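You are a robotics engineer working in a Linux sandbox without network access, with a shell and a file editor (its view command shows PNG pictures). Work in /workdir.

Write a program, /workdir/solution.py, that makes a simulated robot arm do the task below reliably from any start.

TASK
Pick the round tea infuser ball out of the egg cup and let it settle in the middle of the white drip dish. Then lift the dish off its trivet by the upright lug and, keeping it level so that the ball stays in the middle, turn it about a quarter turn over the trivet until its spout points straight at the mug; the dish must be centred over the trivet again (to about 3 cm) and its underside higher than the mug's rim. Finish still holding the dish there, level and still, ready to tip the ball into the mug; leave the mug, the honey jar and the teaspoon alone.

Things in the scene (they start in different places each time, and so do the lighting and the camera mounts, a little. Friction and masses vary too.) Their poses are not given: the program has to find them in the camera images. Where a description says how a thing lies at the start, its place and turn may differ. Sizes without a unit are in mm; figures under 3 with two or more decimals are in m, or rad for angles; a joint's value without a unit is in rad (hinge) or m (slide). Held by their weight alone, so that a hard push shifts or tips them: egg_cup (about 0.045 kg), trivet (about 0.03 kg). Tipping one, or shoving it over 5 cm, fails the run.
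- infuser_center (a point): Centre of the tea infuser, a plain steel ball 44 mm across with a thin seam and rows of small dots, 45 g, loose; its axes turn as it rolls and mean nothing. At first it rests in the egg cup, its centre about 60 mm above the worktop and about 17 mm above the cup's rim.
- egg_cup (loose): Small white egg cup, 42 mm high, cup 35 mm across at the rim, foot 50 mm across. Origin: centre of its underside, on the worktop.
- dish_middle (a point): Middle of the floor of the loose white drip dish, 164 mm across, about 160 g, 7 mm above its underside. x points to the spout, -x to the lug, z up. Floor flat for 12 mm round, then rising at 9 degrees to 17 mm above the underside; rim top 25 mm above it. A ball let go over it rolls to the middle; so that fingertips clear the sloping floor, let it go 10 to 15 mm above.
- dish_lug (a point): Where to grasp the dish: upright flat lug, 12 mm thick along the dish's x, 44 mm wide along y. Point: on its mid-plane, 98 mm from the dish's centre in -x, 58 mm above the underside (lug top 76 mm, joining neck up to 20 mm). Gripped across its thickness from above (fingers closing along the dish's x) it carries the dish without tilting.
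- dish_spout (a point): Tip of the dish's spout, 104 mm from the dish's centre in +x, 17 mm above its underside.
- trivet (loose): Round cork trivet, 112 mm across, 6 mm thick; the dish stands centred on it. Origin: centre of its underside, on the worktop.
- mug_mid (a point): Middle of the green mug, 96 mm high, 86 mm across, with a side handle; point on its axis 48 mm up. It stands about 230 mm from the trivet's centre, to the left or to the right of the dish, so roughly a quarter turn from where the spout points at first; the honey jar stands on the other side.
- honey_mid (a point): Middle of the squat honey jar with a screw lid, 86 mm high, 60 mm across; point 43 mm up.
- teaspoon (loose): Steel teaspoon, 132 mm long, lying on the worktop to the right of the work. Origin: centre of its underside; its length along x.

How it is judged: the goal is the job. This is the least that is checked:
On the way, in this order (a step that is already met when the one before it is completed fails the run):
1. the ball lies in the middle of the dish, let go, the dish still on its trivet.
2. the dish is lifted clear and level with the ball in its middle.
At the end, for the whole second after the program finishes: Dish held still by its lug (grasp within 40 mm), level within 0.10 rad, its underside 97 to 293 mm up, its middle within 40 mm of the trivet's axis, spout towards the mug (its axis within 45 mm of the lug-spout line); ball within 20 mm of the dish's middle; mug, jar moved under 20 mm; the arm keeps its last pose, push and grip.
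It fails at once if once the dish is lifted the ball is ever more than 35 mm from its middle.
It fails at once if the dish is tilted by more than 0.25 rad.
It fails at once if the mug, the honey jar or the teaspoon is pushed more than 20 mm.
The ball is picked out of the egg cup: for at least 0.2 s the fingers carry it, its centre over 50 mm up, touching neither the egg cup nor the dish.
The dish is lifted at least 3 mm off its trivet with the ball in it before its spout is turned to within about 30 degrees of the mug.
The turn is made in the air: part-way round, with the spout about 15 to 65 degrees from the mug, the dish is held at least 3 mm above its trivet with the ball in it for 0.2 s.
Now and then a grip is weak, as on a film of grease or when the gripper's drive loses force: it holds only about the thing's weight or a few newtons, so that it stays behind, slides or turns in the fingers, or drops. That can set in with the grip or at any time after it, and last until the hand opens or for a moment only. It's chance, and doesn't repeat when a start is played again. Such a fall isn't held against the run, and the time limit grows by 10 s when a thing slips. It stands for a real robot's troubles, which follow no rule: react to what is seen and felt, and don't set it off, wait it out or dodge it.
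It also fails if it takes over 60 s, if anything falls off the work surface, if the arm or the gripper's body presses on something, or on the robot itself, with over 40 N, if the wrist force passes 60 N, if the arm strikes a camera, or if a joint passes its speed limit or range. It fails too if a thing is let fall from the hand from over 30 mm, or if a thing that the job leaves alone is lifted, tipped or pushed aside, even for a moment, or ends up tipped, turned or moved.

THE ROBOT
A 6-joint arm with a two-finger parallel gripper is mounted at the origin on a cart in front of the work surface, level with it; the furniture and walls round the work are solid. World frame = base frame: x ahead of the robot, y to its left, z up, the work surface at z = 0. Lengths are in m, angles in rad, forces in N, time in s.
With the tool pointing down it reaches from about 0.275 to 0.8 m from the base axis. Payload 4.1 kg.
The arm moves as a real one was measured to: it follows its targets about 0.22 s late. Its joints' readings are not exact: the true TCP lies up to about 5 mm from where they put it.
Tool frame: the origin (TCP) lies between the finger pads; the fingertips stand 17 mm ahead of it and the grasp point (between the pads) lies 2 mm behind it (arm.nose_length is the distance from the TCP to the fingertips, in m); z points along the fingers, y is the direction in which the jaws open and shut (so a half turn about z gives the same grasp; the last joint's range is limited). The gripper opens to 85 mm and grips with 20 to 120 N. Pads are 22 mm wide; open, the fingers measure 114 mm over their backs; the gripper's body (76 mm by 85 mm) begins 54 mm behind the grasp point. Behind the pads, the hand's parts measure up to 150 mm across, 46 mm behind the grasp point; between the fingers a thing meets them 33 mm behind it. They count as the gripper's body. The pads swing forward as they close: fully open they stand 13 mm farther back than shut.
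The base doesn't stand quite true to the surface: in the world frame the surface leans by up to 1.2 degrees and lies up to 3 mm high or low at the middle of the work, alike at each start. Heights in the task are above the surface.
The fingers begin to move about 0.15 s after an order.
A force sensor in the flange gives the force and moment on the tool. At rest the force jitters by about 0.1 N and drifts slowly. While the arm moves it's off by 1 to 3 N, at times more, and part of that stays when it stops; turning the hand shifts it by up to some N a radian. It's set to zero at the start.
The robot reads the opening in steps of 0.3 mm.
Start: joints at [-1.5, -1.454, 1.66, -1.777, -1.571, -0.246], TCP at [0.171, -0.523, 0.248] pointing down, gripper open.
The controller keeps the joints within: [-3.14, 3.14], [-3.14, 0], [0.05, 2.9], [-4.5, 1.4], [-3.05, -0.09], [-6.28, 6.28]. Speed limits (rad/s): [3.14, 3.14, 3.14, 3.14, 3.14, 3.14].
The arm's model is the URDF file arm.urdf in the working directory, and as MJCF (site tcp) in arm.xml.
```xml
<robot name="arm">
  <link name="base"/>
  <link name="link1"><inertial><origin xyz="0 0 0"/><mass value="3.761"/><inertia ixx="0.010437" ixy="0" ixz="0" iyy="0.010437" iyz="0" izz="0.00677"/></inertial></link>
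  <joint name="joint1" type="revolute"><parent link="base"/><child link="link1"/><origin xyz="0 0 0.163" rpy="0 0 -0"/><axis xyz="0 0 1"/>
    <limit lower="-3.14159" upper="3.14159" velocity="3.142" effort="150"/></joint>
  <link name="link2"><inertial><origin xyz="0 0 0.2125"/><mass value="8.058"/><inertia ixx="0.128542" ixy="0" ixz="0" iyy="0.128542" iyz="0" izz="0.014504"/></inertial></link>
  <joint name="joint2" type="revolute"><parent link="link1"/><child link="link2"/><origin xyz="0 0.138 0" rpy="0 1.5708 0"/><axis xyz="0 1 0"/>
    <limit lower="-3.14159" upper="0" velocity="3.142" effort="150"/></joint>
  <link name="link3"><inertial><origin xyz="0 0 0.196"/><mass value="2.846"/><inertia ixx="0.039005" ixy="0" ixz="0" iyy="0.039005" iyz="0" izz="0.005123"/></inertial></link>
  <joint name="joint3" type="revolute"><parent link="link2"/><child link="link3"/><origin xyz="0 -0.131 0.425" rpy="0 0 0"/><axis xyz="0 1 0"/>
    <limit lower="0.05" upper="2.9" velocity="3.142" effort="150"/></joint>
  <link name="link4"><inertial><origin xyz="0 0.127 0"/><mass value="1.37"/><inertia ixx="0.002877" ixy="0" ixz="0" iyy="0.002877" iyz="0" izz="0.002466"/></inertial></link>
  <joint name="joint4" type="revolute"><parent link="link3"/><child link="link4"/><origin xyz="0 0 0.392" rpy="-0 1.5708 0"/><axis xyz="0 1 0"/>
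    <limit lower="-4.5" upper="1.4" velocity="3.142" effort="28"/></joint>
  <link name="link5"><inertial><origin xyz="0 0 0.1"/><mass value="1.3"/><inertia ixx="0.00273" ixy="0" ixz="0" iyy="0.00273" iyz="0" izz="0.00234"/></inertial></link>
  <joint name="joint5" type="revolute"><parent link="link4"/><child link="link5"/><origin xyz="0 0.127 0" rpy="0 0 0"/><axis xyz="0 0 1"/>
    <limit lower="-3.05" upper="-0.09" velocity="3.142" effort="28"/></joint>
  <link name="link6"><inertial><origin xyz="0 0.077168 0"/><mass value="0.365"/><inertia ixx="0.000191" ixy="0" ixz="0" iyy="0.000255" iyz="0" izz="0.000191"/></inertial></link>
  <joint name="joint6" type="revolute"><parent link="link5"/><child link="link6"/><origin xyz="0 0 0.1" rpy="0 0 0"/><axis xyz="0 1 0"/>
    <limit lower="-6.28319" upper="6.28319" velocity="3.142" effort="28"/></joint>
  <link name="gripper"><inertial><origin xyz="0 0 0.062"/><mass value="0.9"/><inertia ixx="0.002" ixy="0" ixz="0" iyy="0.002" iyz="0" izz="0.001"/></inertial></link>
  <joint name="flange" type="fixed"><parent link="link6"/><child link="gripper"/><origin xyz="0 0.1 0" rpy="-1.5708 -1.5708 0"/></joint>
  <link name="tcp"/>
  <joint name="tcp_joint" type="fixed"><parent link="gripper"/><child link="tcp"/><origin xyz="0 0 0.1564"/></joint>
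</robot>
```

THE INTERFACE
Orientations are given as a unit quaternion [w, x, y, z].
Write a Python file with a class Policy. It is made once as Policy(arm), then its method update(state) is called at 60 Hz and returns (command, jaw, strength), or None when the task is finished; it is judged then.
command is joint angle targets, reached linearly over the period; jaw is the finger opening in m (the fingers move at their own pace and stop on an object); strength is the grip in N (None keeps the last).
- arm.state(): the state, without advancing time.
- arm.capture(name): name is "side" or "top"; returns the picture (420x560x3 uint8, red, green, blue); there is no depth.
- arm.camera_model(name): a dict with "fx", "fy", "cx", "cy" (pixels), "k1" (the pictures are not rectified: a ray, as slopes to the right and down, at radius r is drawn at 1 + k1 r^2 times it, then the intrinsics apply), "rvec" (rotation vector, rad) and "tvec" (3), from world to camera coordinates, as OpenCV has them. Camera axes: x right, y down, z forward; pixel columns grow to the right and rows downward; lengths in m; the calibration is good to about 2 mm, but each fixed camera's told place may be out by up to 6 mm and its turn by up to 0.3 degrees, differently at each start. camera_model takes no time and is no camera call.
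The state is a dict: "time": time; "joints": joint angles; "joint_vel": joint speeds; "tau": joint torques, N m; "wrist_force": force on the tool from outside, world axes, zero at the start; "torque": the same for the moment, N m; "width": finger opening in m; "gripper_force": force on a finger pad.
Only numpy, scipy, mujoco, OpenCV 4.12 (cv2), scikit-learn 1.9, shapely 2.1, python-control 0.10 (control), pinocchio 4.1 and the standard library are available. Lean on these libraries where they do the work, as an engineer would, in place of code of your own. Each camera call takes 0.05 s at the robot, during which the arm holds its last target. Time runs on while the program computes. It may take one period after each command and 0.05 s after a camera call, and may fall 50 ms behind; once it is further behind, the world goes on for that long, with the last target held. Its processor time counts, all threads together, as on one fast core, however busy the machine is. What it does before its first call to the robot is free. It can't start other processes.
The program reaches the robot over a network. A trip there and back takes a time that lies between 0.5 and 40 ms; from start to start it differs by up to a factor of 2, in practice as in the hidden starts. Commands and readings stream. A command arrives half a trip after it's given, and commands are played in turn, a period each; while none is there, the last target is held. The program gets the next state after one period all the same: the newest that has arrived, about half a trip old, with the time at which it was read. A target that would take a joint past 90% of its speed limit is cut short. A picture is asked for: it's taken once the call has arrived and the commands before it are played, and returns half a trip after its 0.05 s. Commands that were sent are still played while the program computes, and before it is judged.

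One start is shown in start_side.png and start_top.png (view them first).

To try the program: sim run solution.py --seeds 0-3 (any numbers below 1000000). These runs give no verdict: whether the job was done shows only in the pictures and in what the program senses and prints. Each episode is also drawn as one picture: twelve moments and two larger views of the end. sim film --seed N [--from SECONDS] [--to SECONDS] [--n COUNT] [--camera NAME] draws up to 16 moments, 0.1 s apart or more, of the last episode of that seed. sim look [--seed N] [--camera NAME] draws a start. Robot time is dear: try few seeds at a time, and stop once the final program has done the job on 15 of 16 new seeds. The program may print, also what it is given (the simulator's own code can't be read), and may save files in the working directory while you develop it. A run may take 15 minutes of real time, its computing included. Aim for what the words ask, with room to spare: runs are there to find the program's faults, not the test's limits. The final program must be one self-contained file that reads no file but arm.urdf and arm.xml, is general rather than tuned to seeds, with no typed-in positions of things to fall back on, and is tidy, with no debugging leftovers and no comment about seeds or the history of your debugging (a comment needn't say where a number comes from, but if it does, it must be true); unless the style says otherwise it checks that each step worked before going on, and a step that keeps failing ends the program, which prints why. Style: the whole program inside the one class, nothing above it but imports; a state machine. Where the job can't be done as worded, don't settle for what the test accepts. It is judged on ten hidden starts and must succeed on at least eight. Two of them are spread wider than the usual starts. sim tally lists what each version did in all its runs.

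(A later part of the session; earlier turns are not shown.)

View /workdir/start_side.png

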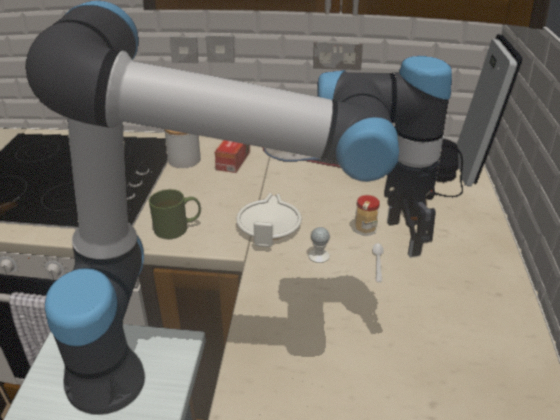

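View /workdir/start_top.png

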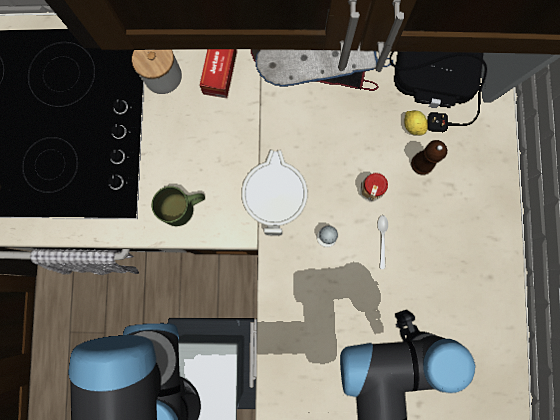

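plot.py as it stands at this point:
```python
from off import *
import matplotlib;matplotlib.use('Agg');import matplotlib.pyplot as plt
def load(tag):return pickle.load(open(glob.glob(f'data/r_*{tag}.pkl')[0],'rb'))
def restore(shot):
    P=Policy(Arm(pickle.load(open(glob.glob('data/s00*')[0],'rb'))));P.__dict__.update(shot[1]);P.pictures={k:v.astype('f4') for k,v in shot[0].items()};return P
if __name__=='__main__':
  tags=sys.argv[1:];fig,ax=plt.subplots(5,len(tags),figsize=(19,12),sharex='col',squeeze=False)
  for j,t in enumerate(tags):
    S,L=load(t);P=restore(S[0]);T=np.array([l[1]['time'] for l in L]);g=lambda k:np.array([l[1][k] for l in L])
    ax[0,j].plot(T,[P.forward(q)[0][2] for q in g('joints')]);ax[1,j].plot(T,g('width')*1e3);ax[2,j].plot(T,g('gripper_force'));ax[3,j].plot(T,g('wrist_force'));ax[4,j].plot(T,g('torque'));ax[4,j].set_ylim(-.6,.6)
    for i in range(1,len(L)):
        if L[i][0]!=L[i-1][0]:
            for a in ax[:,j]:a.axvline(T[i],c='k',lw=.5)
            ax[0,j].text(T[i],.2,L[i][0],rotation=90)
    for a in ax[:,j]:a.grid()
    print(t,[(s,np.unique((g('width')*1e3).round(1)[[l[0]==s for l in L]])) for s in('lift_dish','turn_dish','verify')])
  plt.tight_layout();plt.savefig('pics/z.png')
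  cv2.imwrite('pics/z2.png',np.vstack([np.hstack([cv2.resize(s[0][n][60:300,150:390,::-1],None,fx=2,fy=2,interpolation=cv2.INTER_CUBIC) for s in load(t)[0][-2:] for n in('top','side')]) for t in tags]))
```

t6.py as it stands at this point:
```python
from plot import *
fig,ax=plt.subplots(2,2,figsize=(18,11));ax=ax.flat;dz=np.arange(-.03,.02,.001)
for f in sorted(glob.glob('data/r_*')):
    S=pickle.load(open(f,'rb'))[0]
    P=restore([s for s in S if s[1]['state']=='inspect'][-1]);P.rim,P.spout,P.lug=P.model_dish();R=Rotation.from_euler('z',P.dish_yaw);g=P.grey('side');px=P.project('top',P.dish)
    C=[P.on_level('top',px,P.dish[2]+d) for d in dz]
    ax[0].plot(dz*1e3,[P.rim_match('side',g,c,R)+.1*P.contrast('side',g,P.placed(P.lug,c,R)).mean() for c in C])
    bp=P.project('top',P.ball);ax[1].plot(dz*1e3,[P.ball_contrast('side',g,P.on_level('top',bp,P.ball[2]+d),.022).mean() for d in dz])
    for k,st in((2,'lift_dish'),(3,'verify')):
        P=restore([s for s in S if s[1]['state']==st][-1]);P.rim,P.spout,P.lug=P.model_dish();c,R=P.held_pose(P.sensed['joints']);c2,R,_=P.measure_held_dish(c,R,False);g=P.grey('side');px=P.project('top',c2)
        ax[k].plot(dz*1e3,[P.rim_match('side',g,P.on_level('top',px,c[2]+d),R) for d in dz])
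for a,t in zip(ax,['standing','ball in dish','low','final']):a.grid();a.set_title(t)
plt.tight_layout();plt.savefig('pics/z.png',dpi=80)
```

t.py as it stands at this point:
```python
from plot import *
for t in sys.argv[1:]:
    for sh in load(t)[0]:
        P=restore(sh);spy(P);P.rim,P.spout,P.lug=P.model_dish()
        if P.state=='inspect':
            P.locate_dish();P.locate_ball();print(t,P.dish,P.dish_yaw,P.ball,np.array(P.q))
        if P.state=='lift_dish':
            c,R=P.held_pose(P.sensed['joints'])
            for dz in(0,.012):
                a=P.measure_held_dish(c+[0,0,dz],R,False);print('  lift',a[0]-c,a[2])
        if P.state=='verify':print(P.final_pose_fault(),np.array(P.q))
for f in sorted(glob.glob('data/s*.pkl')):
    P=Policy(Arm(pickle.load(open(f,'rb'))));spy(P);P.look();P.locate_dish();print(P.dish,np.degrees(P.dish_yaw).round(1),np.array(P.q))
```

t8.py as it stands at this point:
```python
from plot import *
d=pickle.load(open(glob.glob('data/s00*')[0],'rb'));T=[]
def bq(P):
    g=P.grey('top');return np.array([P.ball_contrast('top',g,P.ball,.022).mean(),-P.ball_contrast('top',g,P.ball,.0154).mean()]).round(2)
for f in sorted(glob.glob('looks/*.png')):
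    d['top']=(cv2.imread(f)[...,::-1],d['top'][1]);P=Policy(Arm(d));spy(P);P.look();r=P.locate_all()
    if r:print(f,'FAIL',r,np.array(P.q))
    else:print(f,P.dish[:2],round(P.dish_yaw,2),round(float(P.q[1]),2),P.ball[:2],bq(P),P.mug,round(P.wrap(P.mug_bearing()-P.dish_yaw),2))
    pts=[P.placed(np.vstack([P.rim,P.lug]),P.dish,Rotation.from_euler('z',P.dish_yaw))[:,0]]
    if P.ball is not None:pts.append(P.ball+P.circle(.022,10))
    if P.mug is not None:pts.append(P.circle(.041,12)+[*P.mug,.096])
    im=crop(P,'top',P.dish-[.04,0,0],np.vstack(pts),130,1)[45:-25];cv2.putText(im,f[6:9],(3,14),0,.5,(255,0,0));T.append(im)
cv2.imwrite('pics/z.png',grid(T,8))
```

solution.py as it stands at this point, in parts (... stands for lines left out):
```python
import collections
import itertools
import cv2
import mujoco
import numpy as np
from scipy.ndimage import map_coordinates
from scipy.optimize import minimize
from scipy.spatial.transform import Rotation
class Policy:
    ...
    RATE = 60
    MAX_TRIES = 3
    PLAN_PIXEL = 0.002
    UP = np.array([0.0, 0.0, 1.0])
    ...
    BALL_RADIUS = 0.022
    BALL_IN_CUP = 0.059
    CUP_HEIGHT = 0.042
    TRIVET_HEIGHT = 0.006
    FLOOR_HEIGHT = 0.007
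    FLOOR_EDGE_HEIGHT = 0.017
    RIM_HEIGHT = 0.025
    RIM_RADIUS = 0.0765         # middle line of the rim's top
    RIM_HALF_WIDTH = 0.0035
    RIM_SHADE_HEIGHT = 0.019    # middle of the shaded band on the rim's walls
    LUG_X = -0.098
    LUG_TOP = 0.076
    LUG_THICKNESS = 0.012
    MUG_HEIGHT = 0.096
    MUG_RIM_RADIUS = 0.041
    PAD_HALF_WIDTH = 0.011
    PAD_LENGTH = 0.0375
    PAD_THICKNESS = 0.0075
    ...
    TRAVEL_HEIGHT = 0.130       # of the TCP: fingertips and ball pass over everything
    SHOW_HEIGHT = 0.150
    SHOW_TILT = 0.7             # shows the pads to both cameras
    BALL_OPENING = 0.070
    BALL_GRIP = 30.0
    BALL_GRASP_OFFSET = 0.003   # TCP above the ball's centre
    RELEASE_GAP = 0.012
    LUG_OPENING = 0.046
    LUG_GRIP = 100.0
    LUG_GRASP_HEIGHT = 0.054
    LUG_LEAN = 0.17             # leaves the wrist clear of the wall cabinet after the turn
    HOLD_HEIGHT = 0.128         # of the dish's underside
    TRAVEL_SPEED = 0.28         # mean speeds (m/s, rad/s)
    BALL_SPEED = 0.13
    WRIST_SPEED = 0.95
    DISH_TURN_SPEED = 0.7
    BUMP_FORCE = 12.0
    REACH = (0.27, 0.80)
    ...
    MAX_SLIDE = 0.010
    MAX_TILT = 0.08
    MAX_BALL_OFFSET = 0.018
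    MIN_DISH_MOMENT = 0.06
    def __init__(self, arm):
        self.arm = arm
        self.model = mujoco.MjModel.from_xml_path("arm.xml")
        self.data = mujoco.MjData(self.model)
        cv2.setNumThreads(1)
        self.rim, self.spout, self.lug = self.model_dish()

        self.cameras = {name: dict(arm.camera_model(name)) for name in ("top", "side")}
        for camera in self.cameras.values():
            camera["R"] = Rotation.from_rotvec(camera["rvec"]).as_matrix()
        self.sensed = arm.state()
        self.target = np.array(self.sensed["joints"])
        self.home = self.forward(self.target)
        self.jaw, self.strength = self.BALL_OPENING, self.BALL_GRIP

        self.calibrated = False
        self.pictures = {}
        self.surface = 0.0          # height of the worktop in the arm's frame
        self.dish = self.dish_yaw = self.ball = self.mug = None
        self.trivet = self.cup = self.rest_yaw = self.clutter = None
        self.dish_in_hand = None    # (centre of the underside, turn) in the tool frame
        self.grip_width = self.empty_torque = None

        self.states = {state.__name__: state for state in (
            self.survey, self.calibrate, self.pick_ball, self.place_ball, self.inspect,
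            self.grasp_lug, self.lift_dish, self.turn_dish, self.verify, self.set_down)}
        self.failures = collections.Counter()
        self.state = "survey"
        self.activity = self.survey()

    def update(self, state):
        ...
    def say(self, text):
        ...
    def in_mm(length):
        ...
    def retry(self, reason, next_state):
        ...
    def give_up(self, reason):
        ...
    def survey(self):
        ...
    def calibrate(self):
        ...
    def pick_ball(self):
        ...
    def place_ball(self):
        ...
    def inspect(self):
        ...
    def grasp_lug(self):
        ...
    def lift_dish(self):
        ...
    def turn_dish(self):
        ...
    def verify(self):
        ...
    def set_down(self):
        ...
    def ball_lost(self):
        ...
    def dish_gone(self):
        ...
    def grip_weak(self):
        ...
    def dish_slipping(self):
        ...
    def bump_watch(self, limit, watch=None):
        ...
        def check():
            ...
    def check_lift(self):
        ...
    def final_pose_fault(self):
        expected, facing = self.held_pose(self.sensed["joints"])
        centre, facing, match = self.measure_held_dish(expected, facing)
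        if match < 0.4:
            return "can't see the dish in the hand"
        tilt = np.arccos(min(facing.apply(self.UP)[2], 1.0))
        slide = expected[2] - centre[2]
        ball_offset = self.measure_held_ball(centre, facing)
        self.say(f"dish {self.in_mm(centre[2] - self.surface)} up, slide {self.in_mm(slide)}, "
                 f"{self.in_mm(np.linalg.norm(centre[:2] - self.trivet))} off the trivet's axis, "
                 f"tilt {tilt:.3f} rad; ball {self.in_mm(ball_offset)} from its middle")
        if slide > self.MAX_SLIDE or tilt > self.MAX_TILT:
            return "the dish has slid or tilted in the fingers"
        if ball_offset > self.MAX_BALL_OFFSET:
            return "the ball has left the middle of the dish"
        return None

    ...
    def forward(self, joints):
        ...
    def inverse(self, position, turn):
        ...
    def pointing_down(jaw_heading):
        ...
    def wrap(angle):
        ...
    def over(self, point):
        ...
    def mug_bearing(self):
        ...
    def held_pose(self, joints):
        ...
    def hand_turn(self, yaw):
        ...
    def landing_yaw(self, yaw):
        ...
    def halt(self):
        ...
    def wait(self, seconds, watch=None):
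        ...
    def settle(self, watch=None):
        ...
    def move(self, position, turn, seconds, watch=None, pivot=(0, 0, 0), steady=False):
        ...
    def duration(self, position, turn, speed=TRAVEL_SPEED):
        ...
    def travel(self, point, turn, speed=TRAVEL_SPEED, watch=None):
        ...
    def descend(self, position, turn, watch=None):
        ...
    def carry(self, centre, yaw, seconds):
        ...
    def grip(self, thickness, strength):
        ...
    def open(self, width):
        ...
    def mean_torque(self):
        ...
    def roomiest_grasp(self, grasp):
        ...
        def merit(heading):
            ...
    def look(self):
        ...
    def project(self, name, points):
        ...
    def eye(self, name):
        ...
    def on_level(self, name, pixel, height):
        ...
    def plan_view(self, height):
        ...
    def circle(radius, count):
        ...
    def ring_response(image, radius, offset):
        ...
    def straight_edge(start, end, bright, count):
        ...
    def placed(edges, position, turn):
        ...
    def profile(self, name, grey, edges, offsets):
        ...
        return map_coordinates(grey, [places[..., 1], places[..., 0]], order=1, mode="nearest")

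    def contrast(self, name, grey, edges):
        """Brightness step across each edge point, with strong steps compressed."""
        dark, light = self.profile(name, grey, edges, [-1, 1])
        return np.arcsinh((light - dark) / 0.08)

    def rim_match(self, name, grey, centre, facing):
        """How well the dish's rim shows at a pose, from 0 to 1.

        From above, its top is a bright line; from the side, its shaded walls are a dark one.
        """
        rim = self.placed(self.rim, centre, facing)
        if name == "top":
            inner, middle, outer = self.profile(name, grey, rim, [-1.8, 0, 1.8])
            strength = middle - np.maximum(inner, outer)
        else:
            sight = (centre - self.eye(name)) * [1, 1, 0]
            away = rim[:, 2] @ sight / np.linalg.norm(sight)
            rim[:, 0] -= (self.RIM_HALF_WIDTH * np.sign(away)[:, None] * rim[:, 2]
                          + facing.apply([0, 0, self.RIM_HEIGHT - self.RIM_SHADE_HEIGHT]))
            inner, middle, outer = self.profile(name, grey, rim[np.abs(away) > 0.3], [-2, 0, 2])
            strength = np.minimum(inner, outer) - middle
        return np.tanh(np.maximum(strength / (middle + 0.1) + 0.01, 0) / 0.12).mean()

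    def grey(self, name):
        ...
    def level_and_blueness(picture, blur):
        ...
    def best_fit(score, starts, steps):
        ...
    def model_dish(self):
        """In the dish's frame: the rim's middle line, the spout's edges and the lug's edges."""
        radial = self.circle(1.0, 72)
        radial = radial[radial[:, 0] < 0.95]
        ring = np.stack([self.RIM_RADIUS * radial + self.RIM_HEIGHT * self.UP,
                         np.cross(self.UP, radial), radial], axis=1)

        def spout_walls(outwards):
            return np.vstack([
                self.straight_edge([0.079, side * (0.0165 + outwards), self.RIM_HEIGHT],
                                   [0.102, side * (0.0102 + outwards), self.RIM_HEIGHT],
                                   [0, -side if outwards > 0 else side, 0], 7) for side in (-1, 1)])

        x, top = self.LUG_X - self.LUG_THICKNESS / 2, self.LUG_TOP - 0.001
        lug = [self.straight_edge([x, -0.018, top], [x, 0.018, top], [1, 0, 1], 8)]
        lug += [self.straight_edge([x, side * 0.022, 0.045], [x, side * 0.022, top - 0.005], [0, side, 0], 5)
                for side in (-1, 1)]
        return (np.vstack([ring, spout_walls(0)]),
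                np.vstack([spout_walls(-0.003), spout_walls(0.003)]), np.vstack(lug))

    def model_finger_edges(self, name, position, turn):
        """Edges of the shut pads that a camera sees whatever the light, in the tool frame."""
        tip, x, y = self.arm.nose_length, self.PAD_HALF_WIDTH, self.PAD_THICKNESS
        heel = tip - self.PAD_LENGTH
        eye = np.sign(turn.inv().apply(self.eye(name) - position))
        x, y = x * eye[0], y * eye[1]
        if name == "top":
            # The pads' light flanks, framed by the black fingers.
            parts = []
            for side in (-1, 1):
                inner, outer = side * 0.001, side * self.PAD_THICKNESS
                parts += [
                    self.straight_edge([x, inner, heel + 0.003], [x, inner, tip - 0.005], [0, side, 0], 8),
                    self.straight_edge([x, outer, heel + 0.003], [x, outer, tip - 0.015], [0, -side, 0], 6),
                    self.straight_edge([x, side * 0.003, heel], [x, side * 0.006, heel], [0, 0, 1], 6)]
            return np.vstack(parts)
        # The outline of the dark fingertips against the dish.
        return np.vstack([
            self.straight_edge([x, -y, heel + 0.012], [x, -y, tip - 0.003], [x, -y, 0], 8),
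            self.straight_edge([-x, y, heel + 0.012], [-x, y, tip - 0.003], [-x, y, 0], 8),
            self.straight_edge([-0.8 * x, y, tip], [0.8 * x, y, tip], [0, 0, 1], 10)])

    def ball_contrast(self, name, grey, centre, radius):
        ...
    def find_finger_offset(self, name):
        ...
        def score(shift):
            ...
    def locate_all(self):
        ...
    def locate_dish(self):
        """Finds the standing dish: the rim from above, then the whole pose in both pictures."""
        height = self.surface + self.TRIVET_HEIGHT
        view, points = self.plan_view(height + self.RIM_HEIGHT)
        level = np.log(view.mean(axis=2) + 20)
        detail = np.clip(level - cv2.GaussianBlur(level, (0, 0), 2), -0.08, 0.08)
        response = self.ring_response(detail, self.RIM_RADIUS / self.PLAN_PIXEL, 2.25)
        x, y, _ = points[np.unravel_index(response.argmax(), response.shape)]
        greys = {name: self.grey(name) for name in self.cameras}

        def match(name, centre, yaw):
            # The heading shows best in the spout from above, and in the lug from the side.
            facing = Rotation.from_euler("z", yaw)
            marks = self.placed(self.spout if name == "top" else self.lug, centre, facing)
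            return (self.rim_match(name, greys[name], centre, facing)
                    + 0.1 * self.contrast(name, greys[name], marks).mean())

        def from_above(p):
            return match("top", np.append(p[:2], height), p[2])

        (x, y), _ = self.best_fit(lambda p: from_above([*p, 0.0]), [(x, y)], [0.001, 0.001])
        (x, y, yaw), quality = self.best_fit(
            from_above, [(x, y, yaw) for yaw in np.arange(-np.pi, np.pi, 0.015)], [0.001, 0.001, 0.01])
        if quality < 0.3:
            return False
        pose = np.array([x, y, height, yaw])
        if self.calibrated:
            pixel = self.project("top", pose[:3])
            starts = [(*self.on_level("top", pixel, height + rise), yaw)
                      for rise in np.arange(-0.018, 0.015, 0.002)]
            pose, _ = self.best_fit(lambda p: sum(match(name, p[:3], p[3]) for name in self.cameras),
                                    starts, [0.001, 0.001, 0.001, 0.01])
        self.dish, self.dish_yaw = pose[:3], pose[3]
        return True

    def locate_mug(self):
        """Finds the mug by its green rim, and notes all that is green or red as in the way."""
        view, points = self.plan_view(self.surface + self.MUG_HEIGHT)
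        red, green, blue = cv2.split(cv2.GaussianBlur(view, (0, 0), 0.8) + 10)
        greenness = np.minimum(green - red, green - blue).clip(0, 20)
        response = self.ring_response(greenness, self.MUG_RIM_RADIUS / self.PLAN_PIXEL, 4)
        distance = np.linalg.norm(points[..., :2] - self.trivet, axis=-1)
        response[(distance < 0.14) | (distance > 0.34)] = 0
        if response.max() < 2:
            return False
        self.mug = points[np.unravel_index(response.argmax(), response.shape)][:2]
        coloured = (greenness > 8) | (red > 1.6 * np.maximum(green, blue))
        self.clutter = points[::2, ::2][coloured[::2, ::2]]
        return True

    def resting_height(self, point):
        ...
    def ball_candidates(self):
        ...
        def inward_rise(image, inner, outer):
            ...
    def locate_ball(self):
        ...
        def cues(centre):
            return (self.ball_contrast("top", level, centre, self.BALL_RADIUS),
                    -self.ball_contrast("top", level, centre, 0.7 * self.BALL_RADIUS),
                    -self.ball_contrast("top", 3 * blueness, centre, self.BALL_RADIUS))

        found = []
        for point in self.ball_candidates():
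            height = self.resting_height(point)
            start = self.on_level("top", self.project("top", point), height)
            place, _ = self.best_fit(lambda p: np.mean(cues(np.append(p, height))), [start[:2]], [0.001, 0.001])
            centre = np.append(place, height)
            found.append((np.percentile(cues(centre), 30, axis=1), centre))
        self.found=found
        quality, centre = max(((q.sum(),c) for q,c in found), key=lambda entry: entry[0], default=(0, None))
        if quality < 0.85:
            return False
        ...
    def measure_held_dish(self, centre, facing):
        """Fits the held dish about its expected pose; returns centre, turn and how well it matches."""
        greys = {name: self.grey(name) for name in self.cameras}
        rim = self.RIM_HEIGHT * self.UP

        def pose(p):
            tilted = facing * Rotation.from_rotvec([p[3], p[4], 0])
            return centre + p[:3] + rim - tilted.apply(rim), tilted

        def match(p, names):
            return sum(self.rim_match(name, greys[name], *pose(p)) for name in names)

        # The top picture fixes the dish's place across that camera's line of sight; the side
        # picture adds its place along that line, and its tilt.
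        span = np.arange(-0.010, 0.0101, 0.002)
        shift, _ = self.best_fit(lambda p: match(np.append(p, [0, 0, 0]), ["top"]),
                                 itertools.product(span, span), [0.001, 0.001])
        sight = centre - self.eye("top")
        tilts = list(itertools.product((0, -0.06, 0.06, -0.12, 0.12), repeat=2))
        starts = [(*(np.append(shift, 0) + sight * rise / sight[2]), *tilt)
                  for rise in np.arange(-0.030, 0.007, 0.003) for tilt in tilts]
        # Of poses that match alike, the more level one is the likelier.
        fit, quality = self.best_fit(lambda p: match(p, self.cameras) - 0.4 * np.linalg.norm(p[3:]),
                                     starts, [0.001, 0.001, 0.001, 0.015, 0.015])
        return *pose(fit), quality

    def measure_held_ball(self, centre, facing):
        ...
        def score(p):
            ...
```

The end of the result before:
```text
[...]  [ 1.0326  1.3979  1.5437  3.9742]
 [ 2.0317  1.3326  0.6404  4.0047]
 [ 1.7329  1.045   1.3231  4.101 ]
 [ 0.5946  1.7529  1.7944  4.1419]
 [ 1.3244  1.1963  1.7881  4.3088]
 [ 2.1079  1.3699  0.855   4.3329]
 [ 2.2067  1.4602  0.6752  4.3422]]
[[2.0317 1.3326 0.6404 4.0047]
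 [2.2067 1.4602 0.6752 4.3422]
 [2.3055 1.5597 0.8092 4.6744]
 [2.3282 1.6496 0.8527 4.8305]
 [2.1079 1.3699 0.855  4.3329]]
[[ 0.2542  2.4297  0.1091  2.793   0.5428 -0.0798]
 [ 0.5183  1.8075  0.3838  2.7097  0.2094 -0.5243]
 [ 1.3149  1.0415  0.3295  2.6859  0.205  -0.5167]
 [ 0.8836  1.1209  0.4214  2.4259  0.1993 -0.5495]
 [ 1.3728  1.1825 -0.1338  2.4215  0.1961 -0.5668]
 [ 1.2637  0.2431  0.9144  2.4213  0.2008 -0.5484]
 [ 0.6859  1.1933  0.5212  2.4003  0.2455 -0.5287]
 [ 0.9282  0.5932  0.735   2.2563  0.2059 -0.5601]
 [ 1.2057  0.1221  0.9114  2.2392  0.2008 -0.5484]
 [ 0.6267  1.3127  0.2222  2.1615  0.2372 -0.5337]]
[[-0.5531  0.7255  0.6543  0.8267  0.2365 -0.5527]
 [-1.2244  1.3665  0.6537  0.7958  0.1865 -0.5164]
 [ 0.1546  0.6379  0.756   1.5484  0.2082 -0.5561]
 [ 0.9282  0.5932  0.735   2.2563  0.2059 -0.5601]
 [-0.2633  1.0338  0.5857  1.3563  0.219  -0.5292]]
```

```bash
cd /workdir; python - <<'E'
s=open('solution.py').read()
def rep(a,b):
    global s
    assert s.count(a)==1,(a,s.count(a));s=s.replace(a,b)
rep('''            found.append((np.percentile(cues(centre), 30, axis=1), centre))
        self.found=found
        quality, centre = max(((q.sum(),c) for q,c in found), key=lambda entry: entry[0], default=(0, None))
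        if quality < 0.85:
''','''            outline, shading, colour = np.percentile(cues(centre), 30, axis=1)
            found.append((0.5 * outline + min(shading, 1.3) + 1.5 * colour, centre))
        quality, centre = max(found, key=lambda entry: entry[0], default=(0, None))
        if quality < 2.6:
''')
open('solution.py','w').write(s)
E
python t8.py | grep -c FAIL
cat solution.py wrap.txt > dev.py
mk(){ cat solution.py wrap.txt > $1; cat >> $1; }
mk fD.py <<'E'
    n=0
    def grip_weak(s):
        if s.state=='turn_dish':
            s.n+=1
            if s.n==78: return 'injected weak reading'
        return super().grip_weak()
E
for s in 106 162 151; do sim run dev.py --seeds $s; done; sim run fD.py --seeds 121
```

```text
0
seed 106: ran (25.83 s, 1.27 s of it while the program computed)
  peaks (forces smoothed over 0.04 s; joint_speed as a share of its limit): {'wrist_N': 2.04, 'joint_speed': 0.57}
  printed:
      2.6 s  calibrate: dish at [554, -239, -2] mm, heading 0.05 rad; ball at [442, -354, 51] mm; mug at [604, -452] mm
     14.1 s  inspect: dish at [554, -239, -2] mm, heading 0.05 rad; ball 1 mm from its middle
     24.1 s  verify: dish 133 mm up, slide -6 mm, 3 mm off the trivet's axis, tilt 0.014 rad; ball 10 mm from its middle
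     24.5 s  done: end, log 003008
seed 106 drawn, picture: /workdir/pics/film_30_106.png
1 run
seed 162: ran (27.04 s, 1.25 s of it while the program computed)
  peaks (forces smoothed over 0.04 s; joint_speed as a share of its limit): {'wrist_N': 2.42, 'joint_speed': 0.38}
  printed:
      2.6 s  calibrate: dish at [550, -194, -4] mm, heading 0.09 rad; ball at [460, -387, 49] mm; mug at [558, -398] mm
     14.9 s  inspect: dish at [550, -194, -4] mm, heading 0.09 rad; ball 4 mm from its middle
     25.3 s  verify: dish 129 mm up, slide -1 mm, 6 mm off the trivet's axis, tilt 0.013 rad; ball 14 mm from its middle
     25.7 s  done: end, log 003027
seed 162 drawn, picture: /workdir/pics/film_31_162.png
1 run
seed 151: ran (21.76 s, 1.45 s of it while the program computed)
  peaks (forces smoothed over 0.04 s; joint_speed as a share of its limit): {'wrist_N': 2.98, 'joint_speed': 0.48}
  printed:
      2.6 s  calibrate: dish at [499, -248, 20] mm, heading -0.34 rad; ball at [458, -377, 73] mm; mug at [588, -22] mm
      6.5 s  pick_ball: the fingers stopped at the wrong opening; going to inspect
      9.4 s  inspect: dish at [499, -248, 20] mm, heading -0.34 rad; ball 135 mm from its middle
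      9.4 s  inspect: the ball isn't in the middle of the dish; going to pick_ball
     13.5 s  pick_ball: the fingers stopped at the wrong opening; going to inspect
     16.4 s  inspect: dish at [499, -248, 20] mm, heading -0.34 rad; ball 136 mm from its middle
     16.4 s  inspect: the ball isn't in the middle of the dish; going to pick_ball
     20.4 s  pick_ball: giving up: the fingers stopped at the wrong opening (3 times)
     20.4 s  failed: end, log 003046
seed 151 drawn, picture: /workdir/pics/film_32_151.png
1 run
seed 121: ran (40.73 s, 1.69 s of it while the program computed)
  peaks (forces smoothed over 0.04 s; joint_speed as a share of its limit): {'wrist_N': 2.66, 'joint_speed': 0.54}
  printed:
      2.6 s  calibrate: dish at [548, -256, -1] mm, heading -0.19 rad; ball at [448, -331, 52] mm; mug at [530, -472] mm
     13.3 s  inspect: dish at [548, -256, -1] mm, heading -0.19 rad; ball 1 mm from its middle
     21.5 s  turn_dish: injected weak reading; going to set_down
     29.0 s  inspect: dish at [549, -255, -1] mm, heading -0.78 rad; ball 7 mm from its middle
     38.9 s  verify: dish 127 mm up, slide 1 mm, 1 mm off the trivet's axis, tilt 0.025 rad; ball 8 mm from its middle
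     39.4 s  done: end, log 003065
seed 121 drawn, picture: /workdir/pics/film_33_121.png
1 run
```

```bash
cd /workdir; cat > t11.py <<'E'
from plot import *
T=[]
for t in ['3046','3008']:
    S=load(t)[0];P=restore(S[1]);cal=restore(S[2]).cameras
    print({n:(cal[n]['tvec']-P.cameras[n]['tvec']) for n in cal});P.cameras=cal;p,R=P.forward(P.sensed['joints'])
    for n in('top','side'):T.append(crop(P,n,p,P.placed(P.model_finger_edges(n,p,R),p,R)[:,0],31,7))
    P=restore(S[2]);R=Rotation.from_euler('z',P.dish_yaw)
    T.append(crop(P,'side',P.dish-[.03,.03,0],P.placed(np.vstack([P.rim,P.lug]),P.dish,R)[:,0],73,3))
    im=P.pictures['side'];P.pictures['side']=np.dstack([128+1000*P.level_and_blueness(im,.8)[1]]*3).clip(0,255)
    T.append(crop(P,'side',P.dish-[.03,.03,0],P.dish[None],73,3))
cv2.imwrite('pics/z.png',grid(T,4))
E
python t11.py
```

View /workdir/pics/z.png

```text
{'top': array([-0.0027,  0.0014,  0.    ]), 'side': array([ 0.0023, -0.0044,  0.    ])}
{'top': array([0.0049, 0.0007, 0.    ]), 'side': array([-0.0009, -0.0023,  0.    ])}
```

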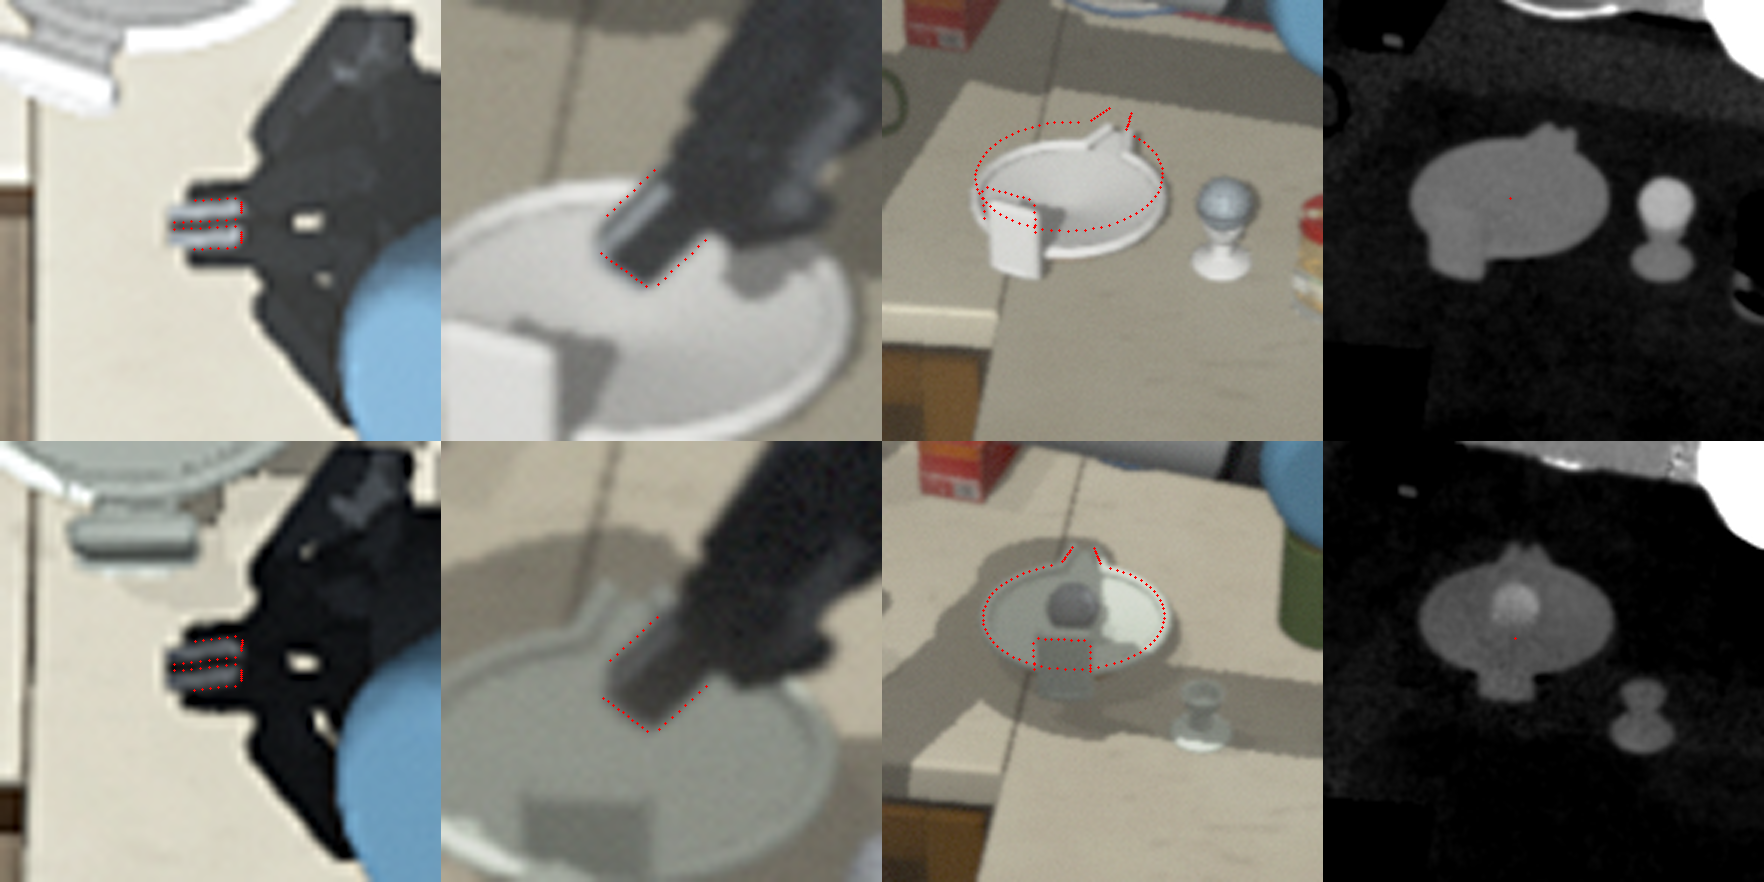

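```bash
cd /workdir; cat > t6.py <<'E'
from plot import *
fig,ax=plt.subplots(2,3,figsize=(20,11));ax=ax.flat;dz=np.arange(-.03,.03,.001)
def sil(P,b,c,R,rb=.004,zb=.004):
    rim=P.placed(P.rim,c-R.apply([0,0,zb]),R);n=np.cross(rim[:,1],c-P.eye('side'));n/=np.linalg.norm(n,axis=1,keepdims=True);n*=np.sign((n*rim[:,2]).sum(1,keepdims=True))
    rim[:,0]+=rb*n;i,o=P.profile('side',b,rim,[-1,1]);return np.tanh((i-o)/.04).clip(0).mean()
for f in sorted(glob.glob('data/r_*')):
    S=pickle.load(open(f,'rb'))[0];I=[s for s in S if s[1]['state']=='inspect'][0]
    P=restore(I);P.pictures={k:v.astype('f4') for k,v in S[0][0].items()};P.rim,P.spout,P.lug=P.model_dish();R=Rotation.from_euler('z',P.dish_yaw);g=P.grey('side');px=P.project('top',P.dish)
    z0=-.002;b=P.level_and_blueness(P.pictures['side'],.8)[1];lw=3 if '3046' in f else 1
    C=[P.on_level('top',px,z0+d) for d in dz]
    ax[0].plot(dz*1e3,[P.rim_match('side',g,c,R)+.1*P.contrast('side',g,P.placed(P.lug,c,R)).mean() for c in C],lw=lw)
    v=[sil(P,b,c,R) for c in C];ax[1].plot(dz*1e3,v,lw=lw)
    bp=P.project('top',P.ball);w=[-P.ball_contrast('side',3*b,P.on_level('top',bp,z0+.053+d),.022).mean() for d in dz];ax[2].plot(dz*1e3,w,lw=lw)
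    print(f,round(P.dish[2]*1e3,1),round((z0+dz[np.argmax(v)])*1e3),round((z0+dz[np.argmax(w)])*1e3))
    V=[s for s in S if s[1]['state']=='verify']
    if V:
        P=restore(V[-1]);P.rim,P.spout,P.lug=P.model_dish();c,R=P.held_pose(P.sensed['joints']);c2,_,_=P.measure_held_dish(c,R);g=P.grey('side');px=P.project('top',c2);b=P.level_and_blueness(P.pictures['side'],.8)[1]
        ax[3].plot(dz*1e3,[P.rim_match('side',g,P.on_level('top',px,c[2]+d),R) for d in dz])
        ax[4].plot(dz*1e3,[sil(P,b,P.on_level('top',px,c[2]+d),R) for d in dz])
for a,t in zip(ax,['standing shade','standing blue','ball blue','final shade','final blue']):a.grid();a.set_title(t)
plt.tight_layout();plt.savefig('pics/z.png',dpi=80)
E
python t6.py
```

View /workdir/pics/z.png

```text
data/r_001427.pkl -0.2 -2 1
data/r_001428.pkl -2.4 -3 3
data/r_001430.pkl -0.6 1 -1
data/r_001705.pkl -2.8 1 1
data/r_001706.pkl -3.1 -2 2
data/r_001707.pkl -4.8 -3 0
data/r_001708.pkl -0.6 1 3
data/r_001739.pkl -0.4 0 2
data/r_001747.pkl -3.7 -1 -1
data/r_001755.pkl 1.6 1 1
data/r_001763.pkl -2.6 -2 0
data/r_001911.pkl -1.3 -2 2
data/r_001930.pkl -0.6 0 3
data/r_001949.pkl 0.5 0 1
data/r_003008.pkl -2.4 0 -1
data/r_003027.pkl -3.7 -5 0
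data/r_003046.pkl 20.0 0 -2
data/r_003065.pkl -1.0 -1 -2
```

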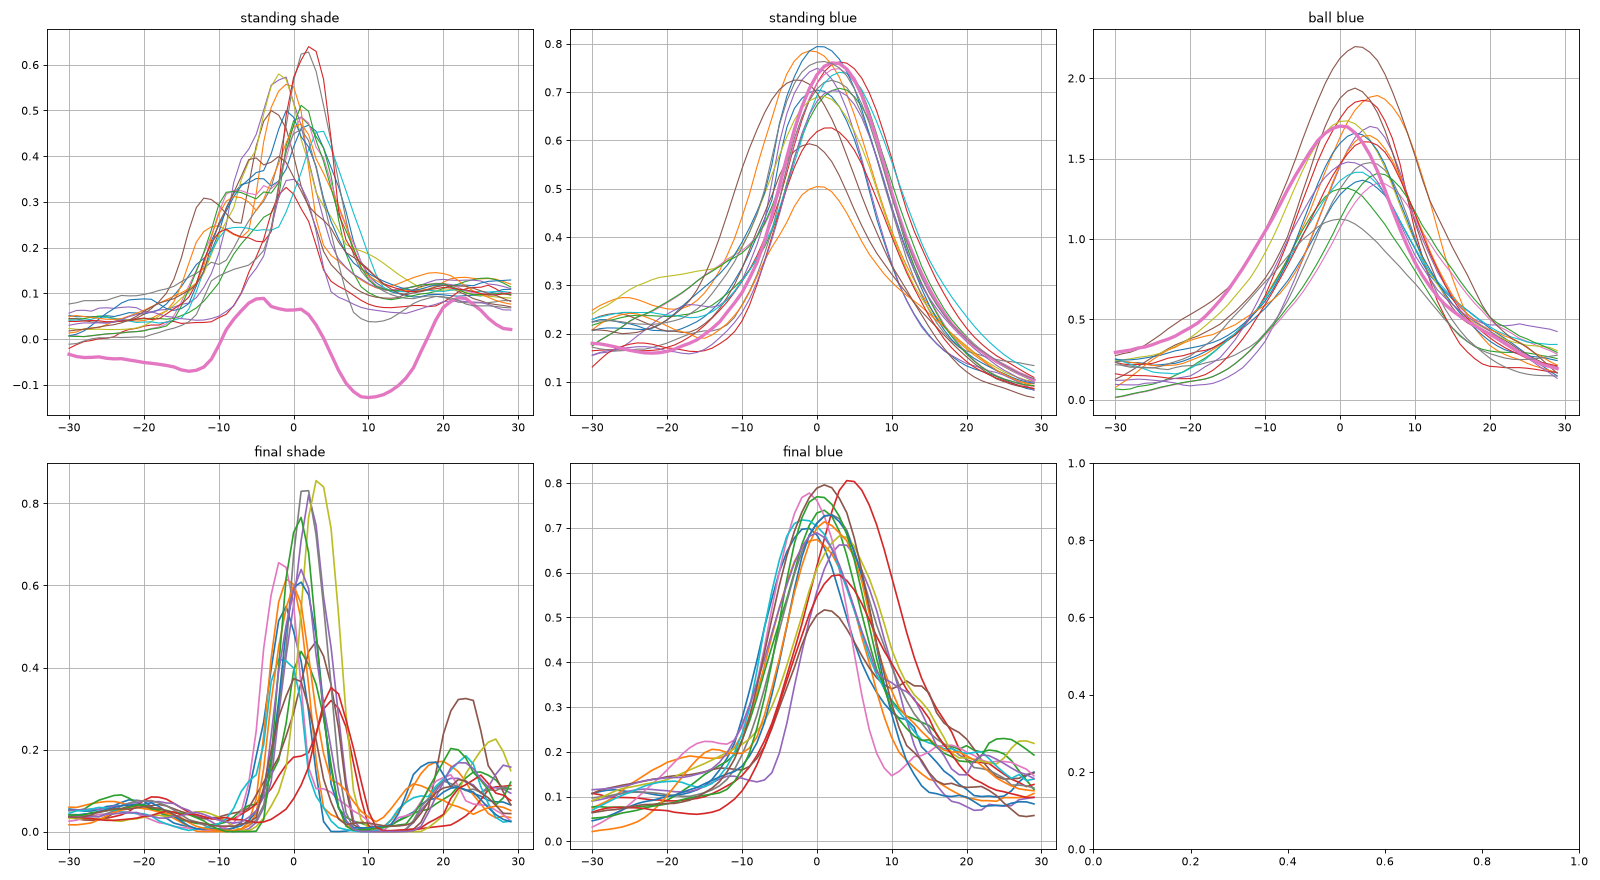

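```bash
cd /workdir; python - <<'E'
s=open('solution.py').read()
def between(a,b,new):
    global s
    i=s.index(a);j=s.index(b,i) if b else len(s);s=s[:i]+new+s[j:]
def rep(a,b):
    global s
    assert s.count(a)==1,(a,s.count(a));s=s.replace(a,b)
between("    def rim_match","    def grey(",'''    def rim_matchers(self):
        """For each camera, a function that tells how well the dish's rim shows at a pose."""
        top, side = self.grey("top"), self.grey("side")
        _, blueness = self.level_and_blueness(self.pictures["side"], 0.8)

        def line(strength, middle):
            return np.tanh(np.maximum(strength / (middle + 0.1) + 0.01, 0) / 0.12).mean()

        def from_above(centre, facing):
            # The rim's top is a bright line.
            rim = self.placed(self.rim, centre, facing)
            inner, middle, outer = self.profile("top", top, rim, [-1.8, 0, 1.8])
            return line(middle - np.maximum(inner, outer), middle)

        def from_side(centre, facing):
            # The dish is bluer than the worktop, right out to the rounded rim's outline.
            sight = centre - self.eye("side")
            rim = self.placed(self.rim, centre - facing.apply(self.RIM_BEAD * self.UP), facing)
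            outwards = np.cross(rim[:, 1], sight)
            outwards *= np.sign((outwards * rim[:, 2]).sum(1, keepdims=True))
            rim[:, 0] += self.RIM_BEAD * outwards / np.linalg.norm(outwards, axis=1, keepdims=True)
            inner, outer = self.profile("side", blueness, rim, [-1, 1])
            outline = np.tanh(np.maximum(inner - outer, 0) / 0.04).mean()
            # Unless lit from the front, the rim's walls that face the camera are a dark line.
            rim = self.placed(self.rim, centre - facing.apply(self.RIM_SHADE_DEPTH * self.UP), facing)
            away = rim[:, 2, :2] @ sight[:2] / np.linalg.norm(sight[:2])
            rim[:, 0] -= self.RIM_BEAD * np.sign(away)[:, None] * rim[:, 2]
            inner, middle, outer = self.profile("side", side, rim[np.abs(away) > 0.3], [-2, 0, 2])
            return outline + 0.5 * line(np.minimum(inner, outer) - middle, middle)

        return from_above, from_side

''')
between("    RIM_HALF_WIDTH =","    LUG_X =",'''    RIM_BEAD = 0.004            # radius of the rim's rounded section
    RIM_SHADE_DEPTH = 0.006     # from the rim's top to the shaded band on its walls
''')
rep("self.rim, self.spout, self.lug = ","self.rim, self.spout = ")
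rep("the rim's middle line, the spout's edges and the lug's edges.","the middle line of the rim's top, and the edges of the spout's walls.")
between("        x, top = self.LUG_X - self.LUG_THICKNESS / 2","    def model_finger_edges",'''        return np.vstack([ring, spout_walls(0)]), np.vstack([spout_walls(-0.003), spout_walls(0.003)])

''')
between('''        greys = {name: self.grey(name) for name in self.cameras}

        def match(name, centre, yaw)''',"    def locate_mug",'''        grey = self.grey("top")
        from_above, from_side = self.rim_matchers()

        def match(centre, yaw, stereo=False):
            facing = Rotation.from_euler("z", yaw)
            spout = self.contrast("top", grey, self.placed(self.spout, centre, facing)).mean()
            return from_above(centre, facing) + 0.1 * spout + (from_side(centre, facing) if stereo else 0)

        (x, y), _ = self.best_fit(lambda p: match(np.append(p, height), 0.0), [(x, y)], [0.001, 0.001])
        (x, y, yaw), quality = self.best_fit(
            lambda p: match(np.append(p[:2], height), p[2]),
            [(x, y, yaw) for yaw in np.arange(-np.pi, np.pi, 0.015)], [0.001, 0.001, 0.01])
        if quality < 0.3:
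            return False
        centre = np.array([x, y, height])
        if self.calibrated:
            # The side picture tells how far along the top camera's line of sight the dish is.
            pixel = self.project("top", centre)
            (height,), _ = self.best_fit(
                lambda p: from_side(self.on_level("top", pixel, p[0]), Rotation.from_euler("z", yaw)),
                height + np.arange(-0.018, 0.013, 0.002)[:, None], [0.001])
            centre = self.on_level("top", pixel, height)
        self.dish, self.dish_yaw = centre, yaw
        return True

''')
rep("def match(centre, yaw, stereo=False)","def match(centre, yaw)")
rep(" + (from_side(centre, facing) if stereo else 0)","")
rep("the rim from above, then the whole pose in both pictures.","its place and heading from above, its height from the side.")
rep('''        greys = {name: self.grey(name) for name in self.cameras}
        rim = self.RIM_HEIGHT''','''        from_above, from_side = self.rim_matchers()
        rim = self.RIM_HEIGHT''')
rep('''        def match(p, names):
            return sum(self.rim_match(name, greys[name], *pose(p)) for name in names)
''','''        def match(p):
            # Of poses that match alike, the more level one is the likelier.
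            return from_above(*pose(p)) + from_side(*pose(p)) - 0.4 * np.linalg.norm(p[3:])
''')
rep('match(np.append(p, [0, 0, 0]), ["top"])','from_above(centre + np.append(p, 0), facing)')
between('''        tilts = list(itertools''',"        return *pose(fit)",'''        tilts = list(itertools.product((0, -0.08, 0.08), repeat=2))
        starts = [(*(np.append(shift, 0) + sight * rise / sight[2]), *tilt)
                  for rise in np.arange(-0.033, 0.007, 0.003) for tilt in tilts]
        fit, quality = self.best_fit(match, starts, [0.001, 0.001, 0.001, 0.015, 0.015])
''')
rep("if match < 0.4:","if match < 0.55:")
open('solution.py','w').write(s)
E
sed -i 's/np.vstack(\[P.rim,P.lug\])/P.rim/' t8.py
cat > t.py <<'E'
from plot import *
for f in sorted(glob.glob('data/r_*')):
    S=pickle.load(open(f,'rb'))[0]
    P=restore([s for s in S if s[1]['state']=='inspect'][0]);spy(P);P.rim,P.spout=P.model_dish();P.surface=0;o=P.dish
    P.locate_dish();print(f[9:13],(P.dish-o)*1e3,round(P.dish_yaw,3),np.array(P.q))
    for sh in S:
        if sh[1]['state']!='verify':continue
        P=restore(sh);spy(P);P.rim,P.spout=P.model_dish();t0=time.time();r=P.final_pose_fault();print('       ',r,np.array(P.q),round(time.time()-t0,2),end=' ')
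        c,R=P.held_pose(P.sensed['joints'])
        for dz,r in[(.018,(0,0,0)),(.0,(.11,0,0)),(0,(0,-.11,0))]:
            c2,R2,q=P.measure_held_dish(c+[0,0,dz],R*Rotation.from_rotvec(r));print((c2-c)[2].round(3),round(np.arccos(R2.apply([0,0,1])[2]),3),end=' | ')
        print()
d=pickle.load(open(glob.glob('data/s00*')[0],'rb'));M=[]
for f in sorted(glob.glob('looks/*.png')):
    d['top']=(cv2.imread(f)[...,::-1],d['top'][1]);P=Policy(Arm(d));P.look();rr=P.ring_response;R=[]
    def f2(*a):r=rr(*a);R.append(r.copy());return r
    P.ring_response=f2;bf=P.best_fit;Y=[]
    def f3(sc,st,steps):
        st=list(st)
        if len(st)>300:
            v=np.array([sc(np.array(x)) for x in st]);k=v.argmax();w=v.copy();w[max(0,k-4):k+5]=0;Y.append((v.max()-np.median(v),w.max()-np.median(v),v.max()))
        return bf(sc,st,steps)
    P.best_fit=f3;assert P.locate_all() is None;m=[]
    for r in R:
        i=np.unravel_index(r.argmax(),r.shape);a=r.max();r[max(0,i[0]-4):i[0]+5,max(0,i[1]-4):i[1]+5]=0;m+=[a,r.max()/a]
    M.append(m+[Y[0][1]/Y[0][0],Y[0][2]])
print('ring, ratio, mug, ratio, yaw ratio, q',np.min(M,0),np.max(M,0),np.sort(np.array(M)[:,4])[-6:],np.argsort(np.array(M)[:,4])[-6:]+100)
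E
python t.py
```

```text
1427 [ 0.3917  0.0984 -0.2246] -0.286 [0.5  0.68 0.83]
 24.0 s  verify: dish 122 mm up, slide 0 mm, 3 mm off the trivet's axis, tilt 0.018 rad; ball 12 mm from its middle
        None [0.46 1.47 2.45] 0.23 -0.0 0.018 | -0.0 0.022 | -0.001 0.02 | 
1428 [ 0.6031 -0.4594 -0.4678] 0.219 [0.56 0.77 0.98]
 23.6 s  verify: dish 122 mm up, slide 0 mm, 4 mm off the trivet's axis, tilt 0.003 rad; ball 10 mm from its middle
        None [0.4  1.39 3.65] 0.29 -0.0 0.002 | -0.0 0.008 | -0.0 0.003 | 
1430 [0.4165 0.2369 1.0116] -0.143 [0.46 0.71 0.93]
 23.5 s  verify: dish 123 mm up, slide -1 mm, 4 mm off the trivet's axis, tilt 0.037 rad; ball 11 mm from its middle
        None [0.39 1.48 3.07] 0.22 0.001 0.037 | 0.001 0.042 | 0.001 0.039 | 
1705 [-0.1296 -0.8718  1.7233] -0.131 [0.54 0.87 0.82]
 31.3 s  verify: dish 125 mm up, slide -4 mm, 1 mm off the trivet's axis, tilt 0.035 rad; ball 10 mm from its middle
        None [0.53 1.61 3.52] 0.24 0.004 0.035 | 0.004 0.044 | 0.004 0.04 | 
1706 [ 0.1174 -0.2297  0.3716] -0.291 [0.53 0.76 0.93]
 24.0 s  verify: dish 125 mm up, slide -3 mm, 3 mm off the trivet's axis, tilt 0.026 rad; ball 11 mm from its middle
        None [0.4  1.59 4.04] 0.22 0.003 0.026 | 0.003 0.028 | 0.003 0.027 | 
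1707 [0.0082 0.4262 0.6102] -0.123 [0.53 0.87 0.73]
 25.4 s  verify: dish 125 mm up, slide -3 mm, 3 mm off the trivet's axis, tilt 0.034 rad; ball 9 mm from its middle
        None [0.49 1.38 3.88] 0.26 0.003 0.034 | 0.003 0.036 | 0.003 0.035 | 
1708 [ 0.2672 -0.6608 -0.1626] -0.053 [0.55 0.79 0.85]
 24.0 s  verify: dish 121 mm up, slide 1 mm, 2 mm off the trivet's axis, tilt 0.010 rad; ball 7 mm from its middle
        None [0.41 1.51 2.78] 0.24 -0.0 0.013 | -0.0 0.015 | -0.0 0.014 | 
1739 [0.036  0.3149 0.5022] -0.488 [0.36 0.53 0.99]
 23.6 s  verify: dish 124 mm up, slide -2 mm, 2 mm off the trivet's axis, tilt 0.019 rad; ball 10 mm from its middle
        None [0.36 1.57 3.21] 0.31 0.002 0.019 | 0.002 0.021 | 0.002 0.02 | 
1747 [-0.3362 -0.2905  1.0231] 0.097 [0.56 0.81 0.88]
 24.6 s  verify: dish 125 mm up, slide -4 mm, 3 mm off the trivet's axis, tilt 0.013 rad; ball 12 mm from its middle
        None [0.52 1.67 3.  ] 0.22 0.004 0.013 | 0.004 0.015 | 0.004 0.014 | 
1755 [0.123  0.1335 0.015 ] -0.177 [0.52 0.81 0.93]
 31.4 s  verify: dish 122 mm up, slide 0 mm, 1 mm off the trivet's axis, tilt 0.018 rad; ball 9 mm from its middle
        None [0.43 1.37 4.18] 0.25 -0.001 0.016 | -0.0 0.018 | -0.001 0.016 | 
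1763 [ 0.321  -0.6133  0.1514] -0.167 [0.59 0.8  0.92]
 24.0 s  verify: dish 124 mm up, slide -2 mm, 1 mm off the trivet's axis, tilt 0.013 rad; ball 11 mm from its middle
        None [0.41 1.46 3.32] 0.23 0.002 0.012 | 0.002 0.018 | 0.002 0.013 | 
1911 [0.1092 0.2968 0.0595] -0.123 [0.53 0.87 0.64]
1930 [ 0.2352 -0.5571  0.0134] -0.053 [0.55 0.79 0.89]
 48.8 s  verify: dish 129 mm up, slide -1 mm, 2 mm off the trivet's axis, tilt 0.016 rad; ball 9 mm from its middle
        None [0.42 1.44 2.77] 0.21 0.001 0.016 | 0.001 0.021 | 0.001 0.017 | 
1949 [ 0.5437 -0.0669 -1.2877] 0.116 [0.69 0.71 0.91]
 24.0 s  verify: dish 111 mm up, slide 17 mm, 3 mm off the trivet's axis, tilt 0.034 rad; ball 11 mm from its middle
        the dish has slid or tilted in the fingers [0.7  1.86 4.13] 0.2 -0.017 0.033 | -0.017 0.036 | -0.017 0.035 | 
 40.8 s  verify: dish 129 mm up, slide -1 mm, 2 mm off the trivet's axis, tilt 0.009 rad; ball 11 mm from its middle
        None [0.71 1.88 3.91] 0.26 0.001 0.009 | 0.001 0.01 | 0.001 0.012 | 
3008 [ 0.3042 -0.3327  0.9062] 0.048 [0.49 0.71 0.83]
 24.1 s  verify: dish 131 mm up, slide -3 mm, 2 mm off the trivet's axis, tilt 0.027 rad; ball 10 mm from its middle
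        None [0.53 1.35 3.71] 0.21 0.003 0.026 | 0.003 0.033 | 0.003 0.031 | 
3027 [ 0.0931  0.0111 -2.3906] 0.09 [0.37 0.68 0.85]
 25.3 s  verify: dish 129 mm up, slide -1 mm, 6 mm off the trivet's axis, tilt 0.019 rad; ball 13 mm from its middle
        None [0.45 1.49 3.8 ] 0.22 0.001 0.019 | 0.001 0.021 | 0.001 0.02 | 
3046 [  2.8666   0.215  -21.108 ] -0.318 [0.35 0.46 0.82]
3065 [0.0379 0.0929 0.0672] -0.204 [0.57 0.75 0.99]
 38.9 s  verify: dish 128 mm up, slide 0 mm, 1 mm off the trivet's axis, tilt 0.014 rad; ball 8 mm from its middle
        None [0.48 1.48 1.98] 0.21 0.0 0.014 | 0.0 0.025 | 0.0 0.024 | 
ring, ratio, mug, ratio, yaw ratio, q [0.0547 0.2289 2.2793 0.2329 0.2465 0.4663] [0.1073 0.6139 8.6868 0.3912 0.7753 0.8651] [0.5614 0.5668 0.6104 0.6359 0.651  0.7753] [157 152 127 138 166 111]
```

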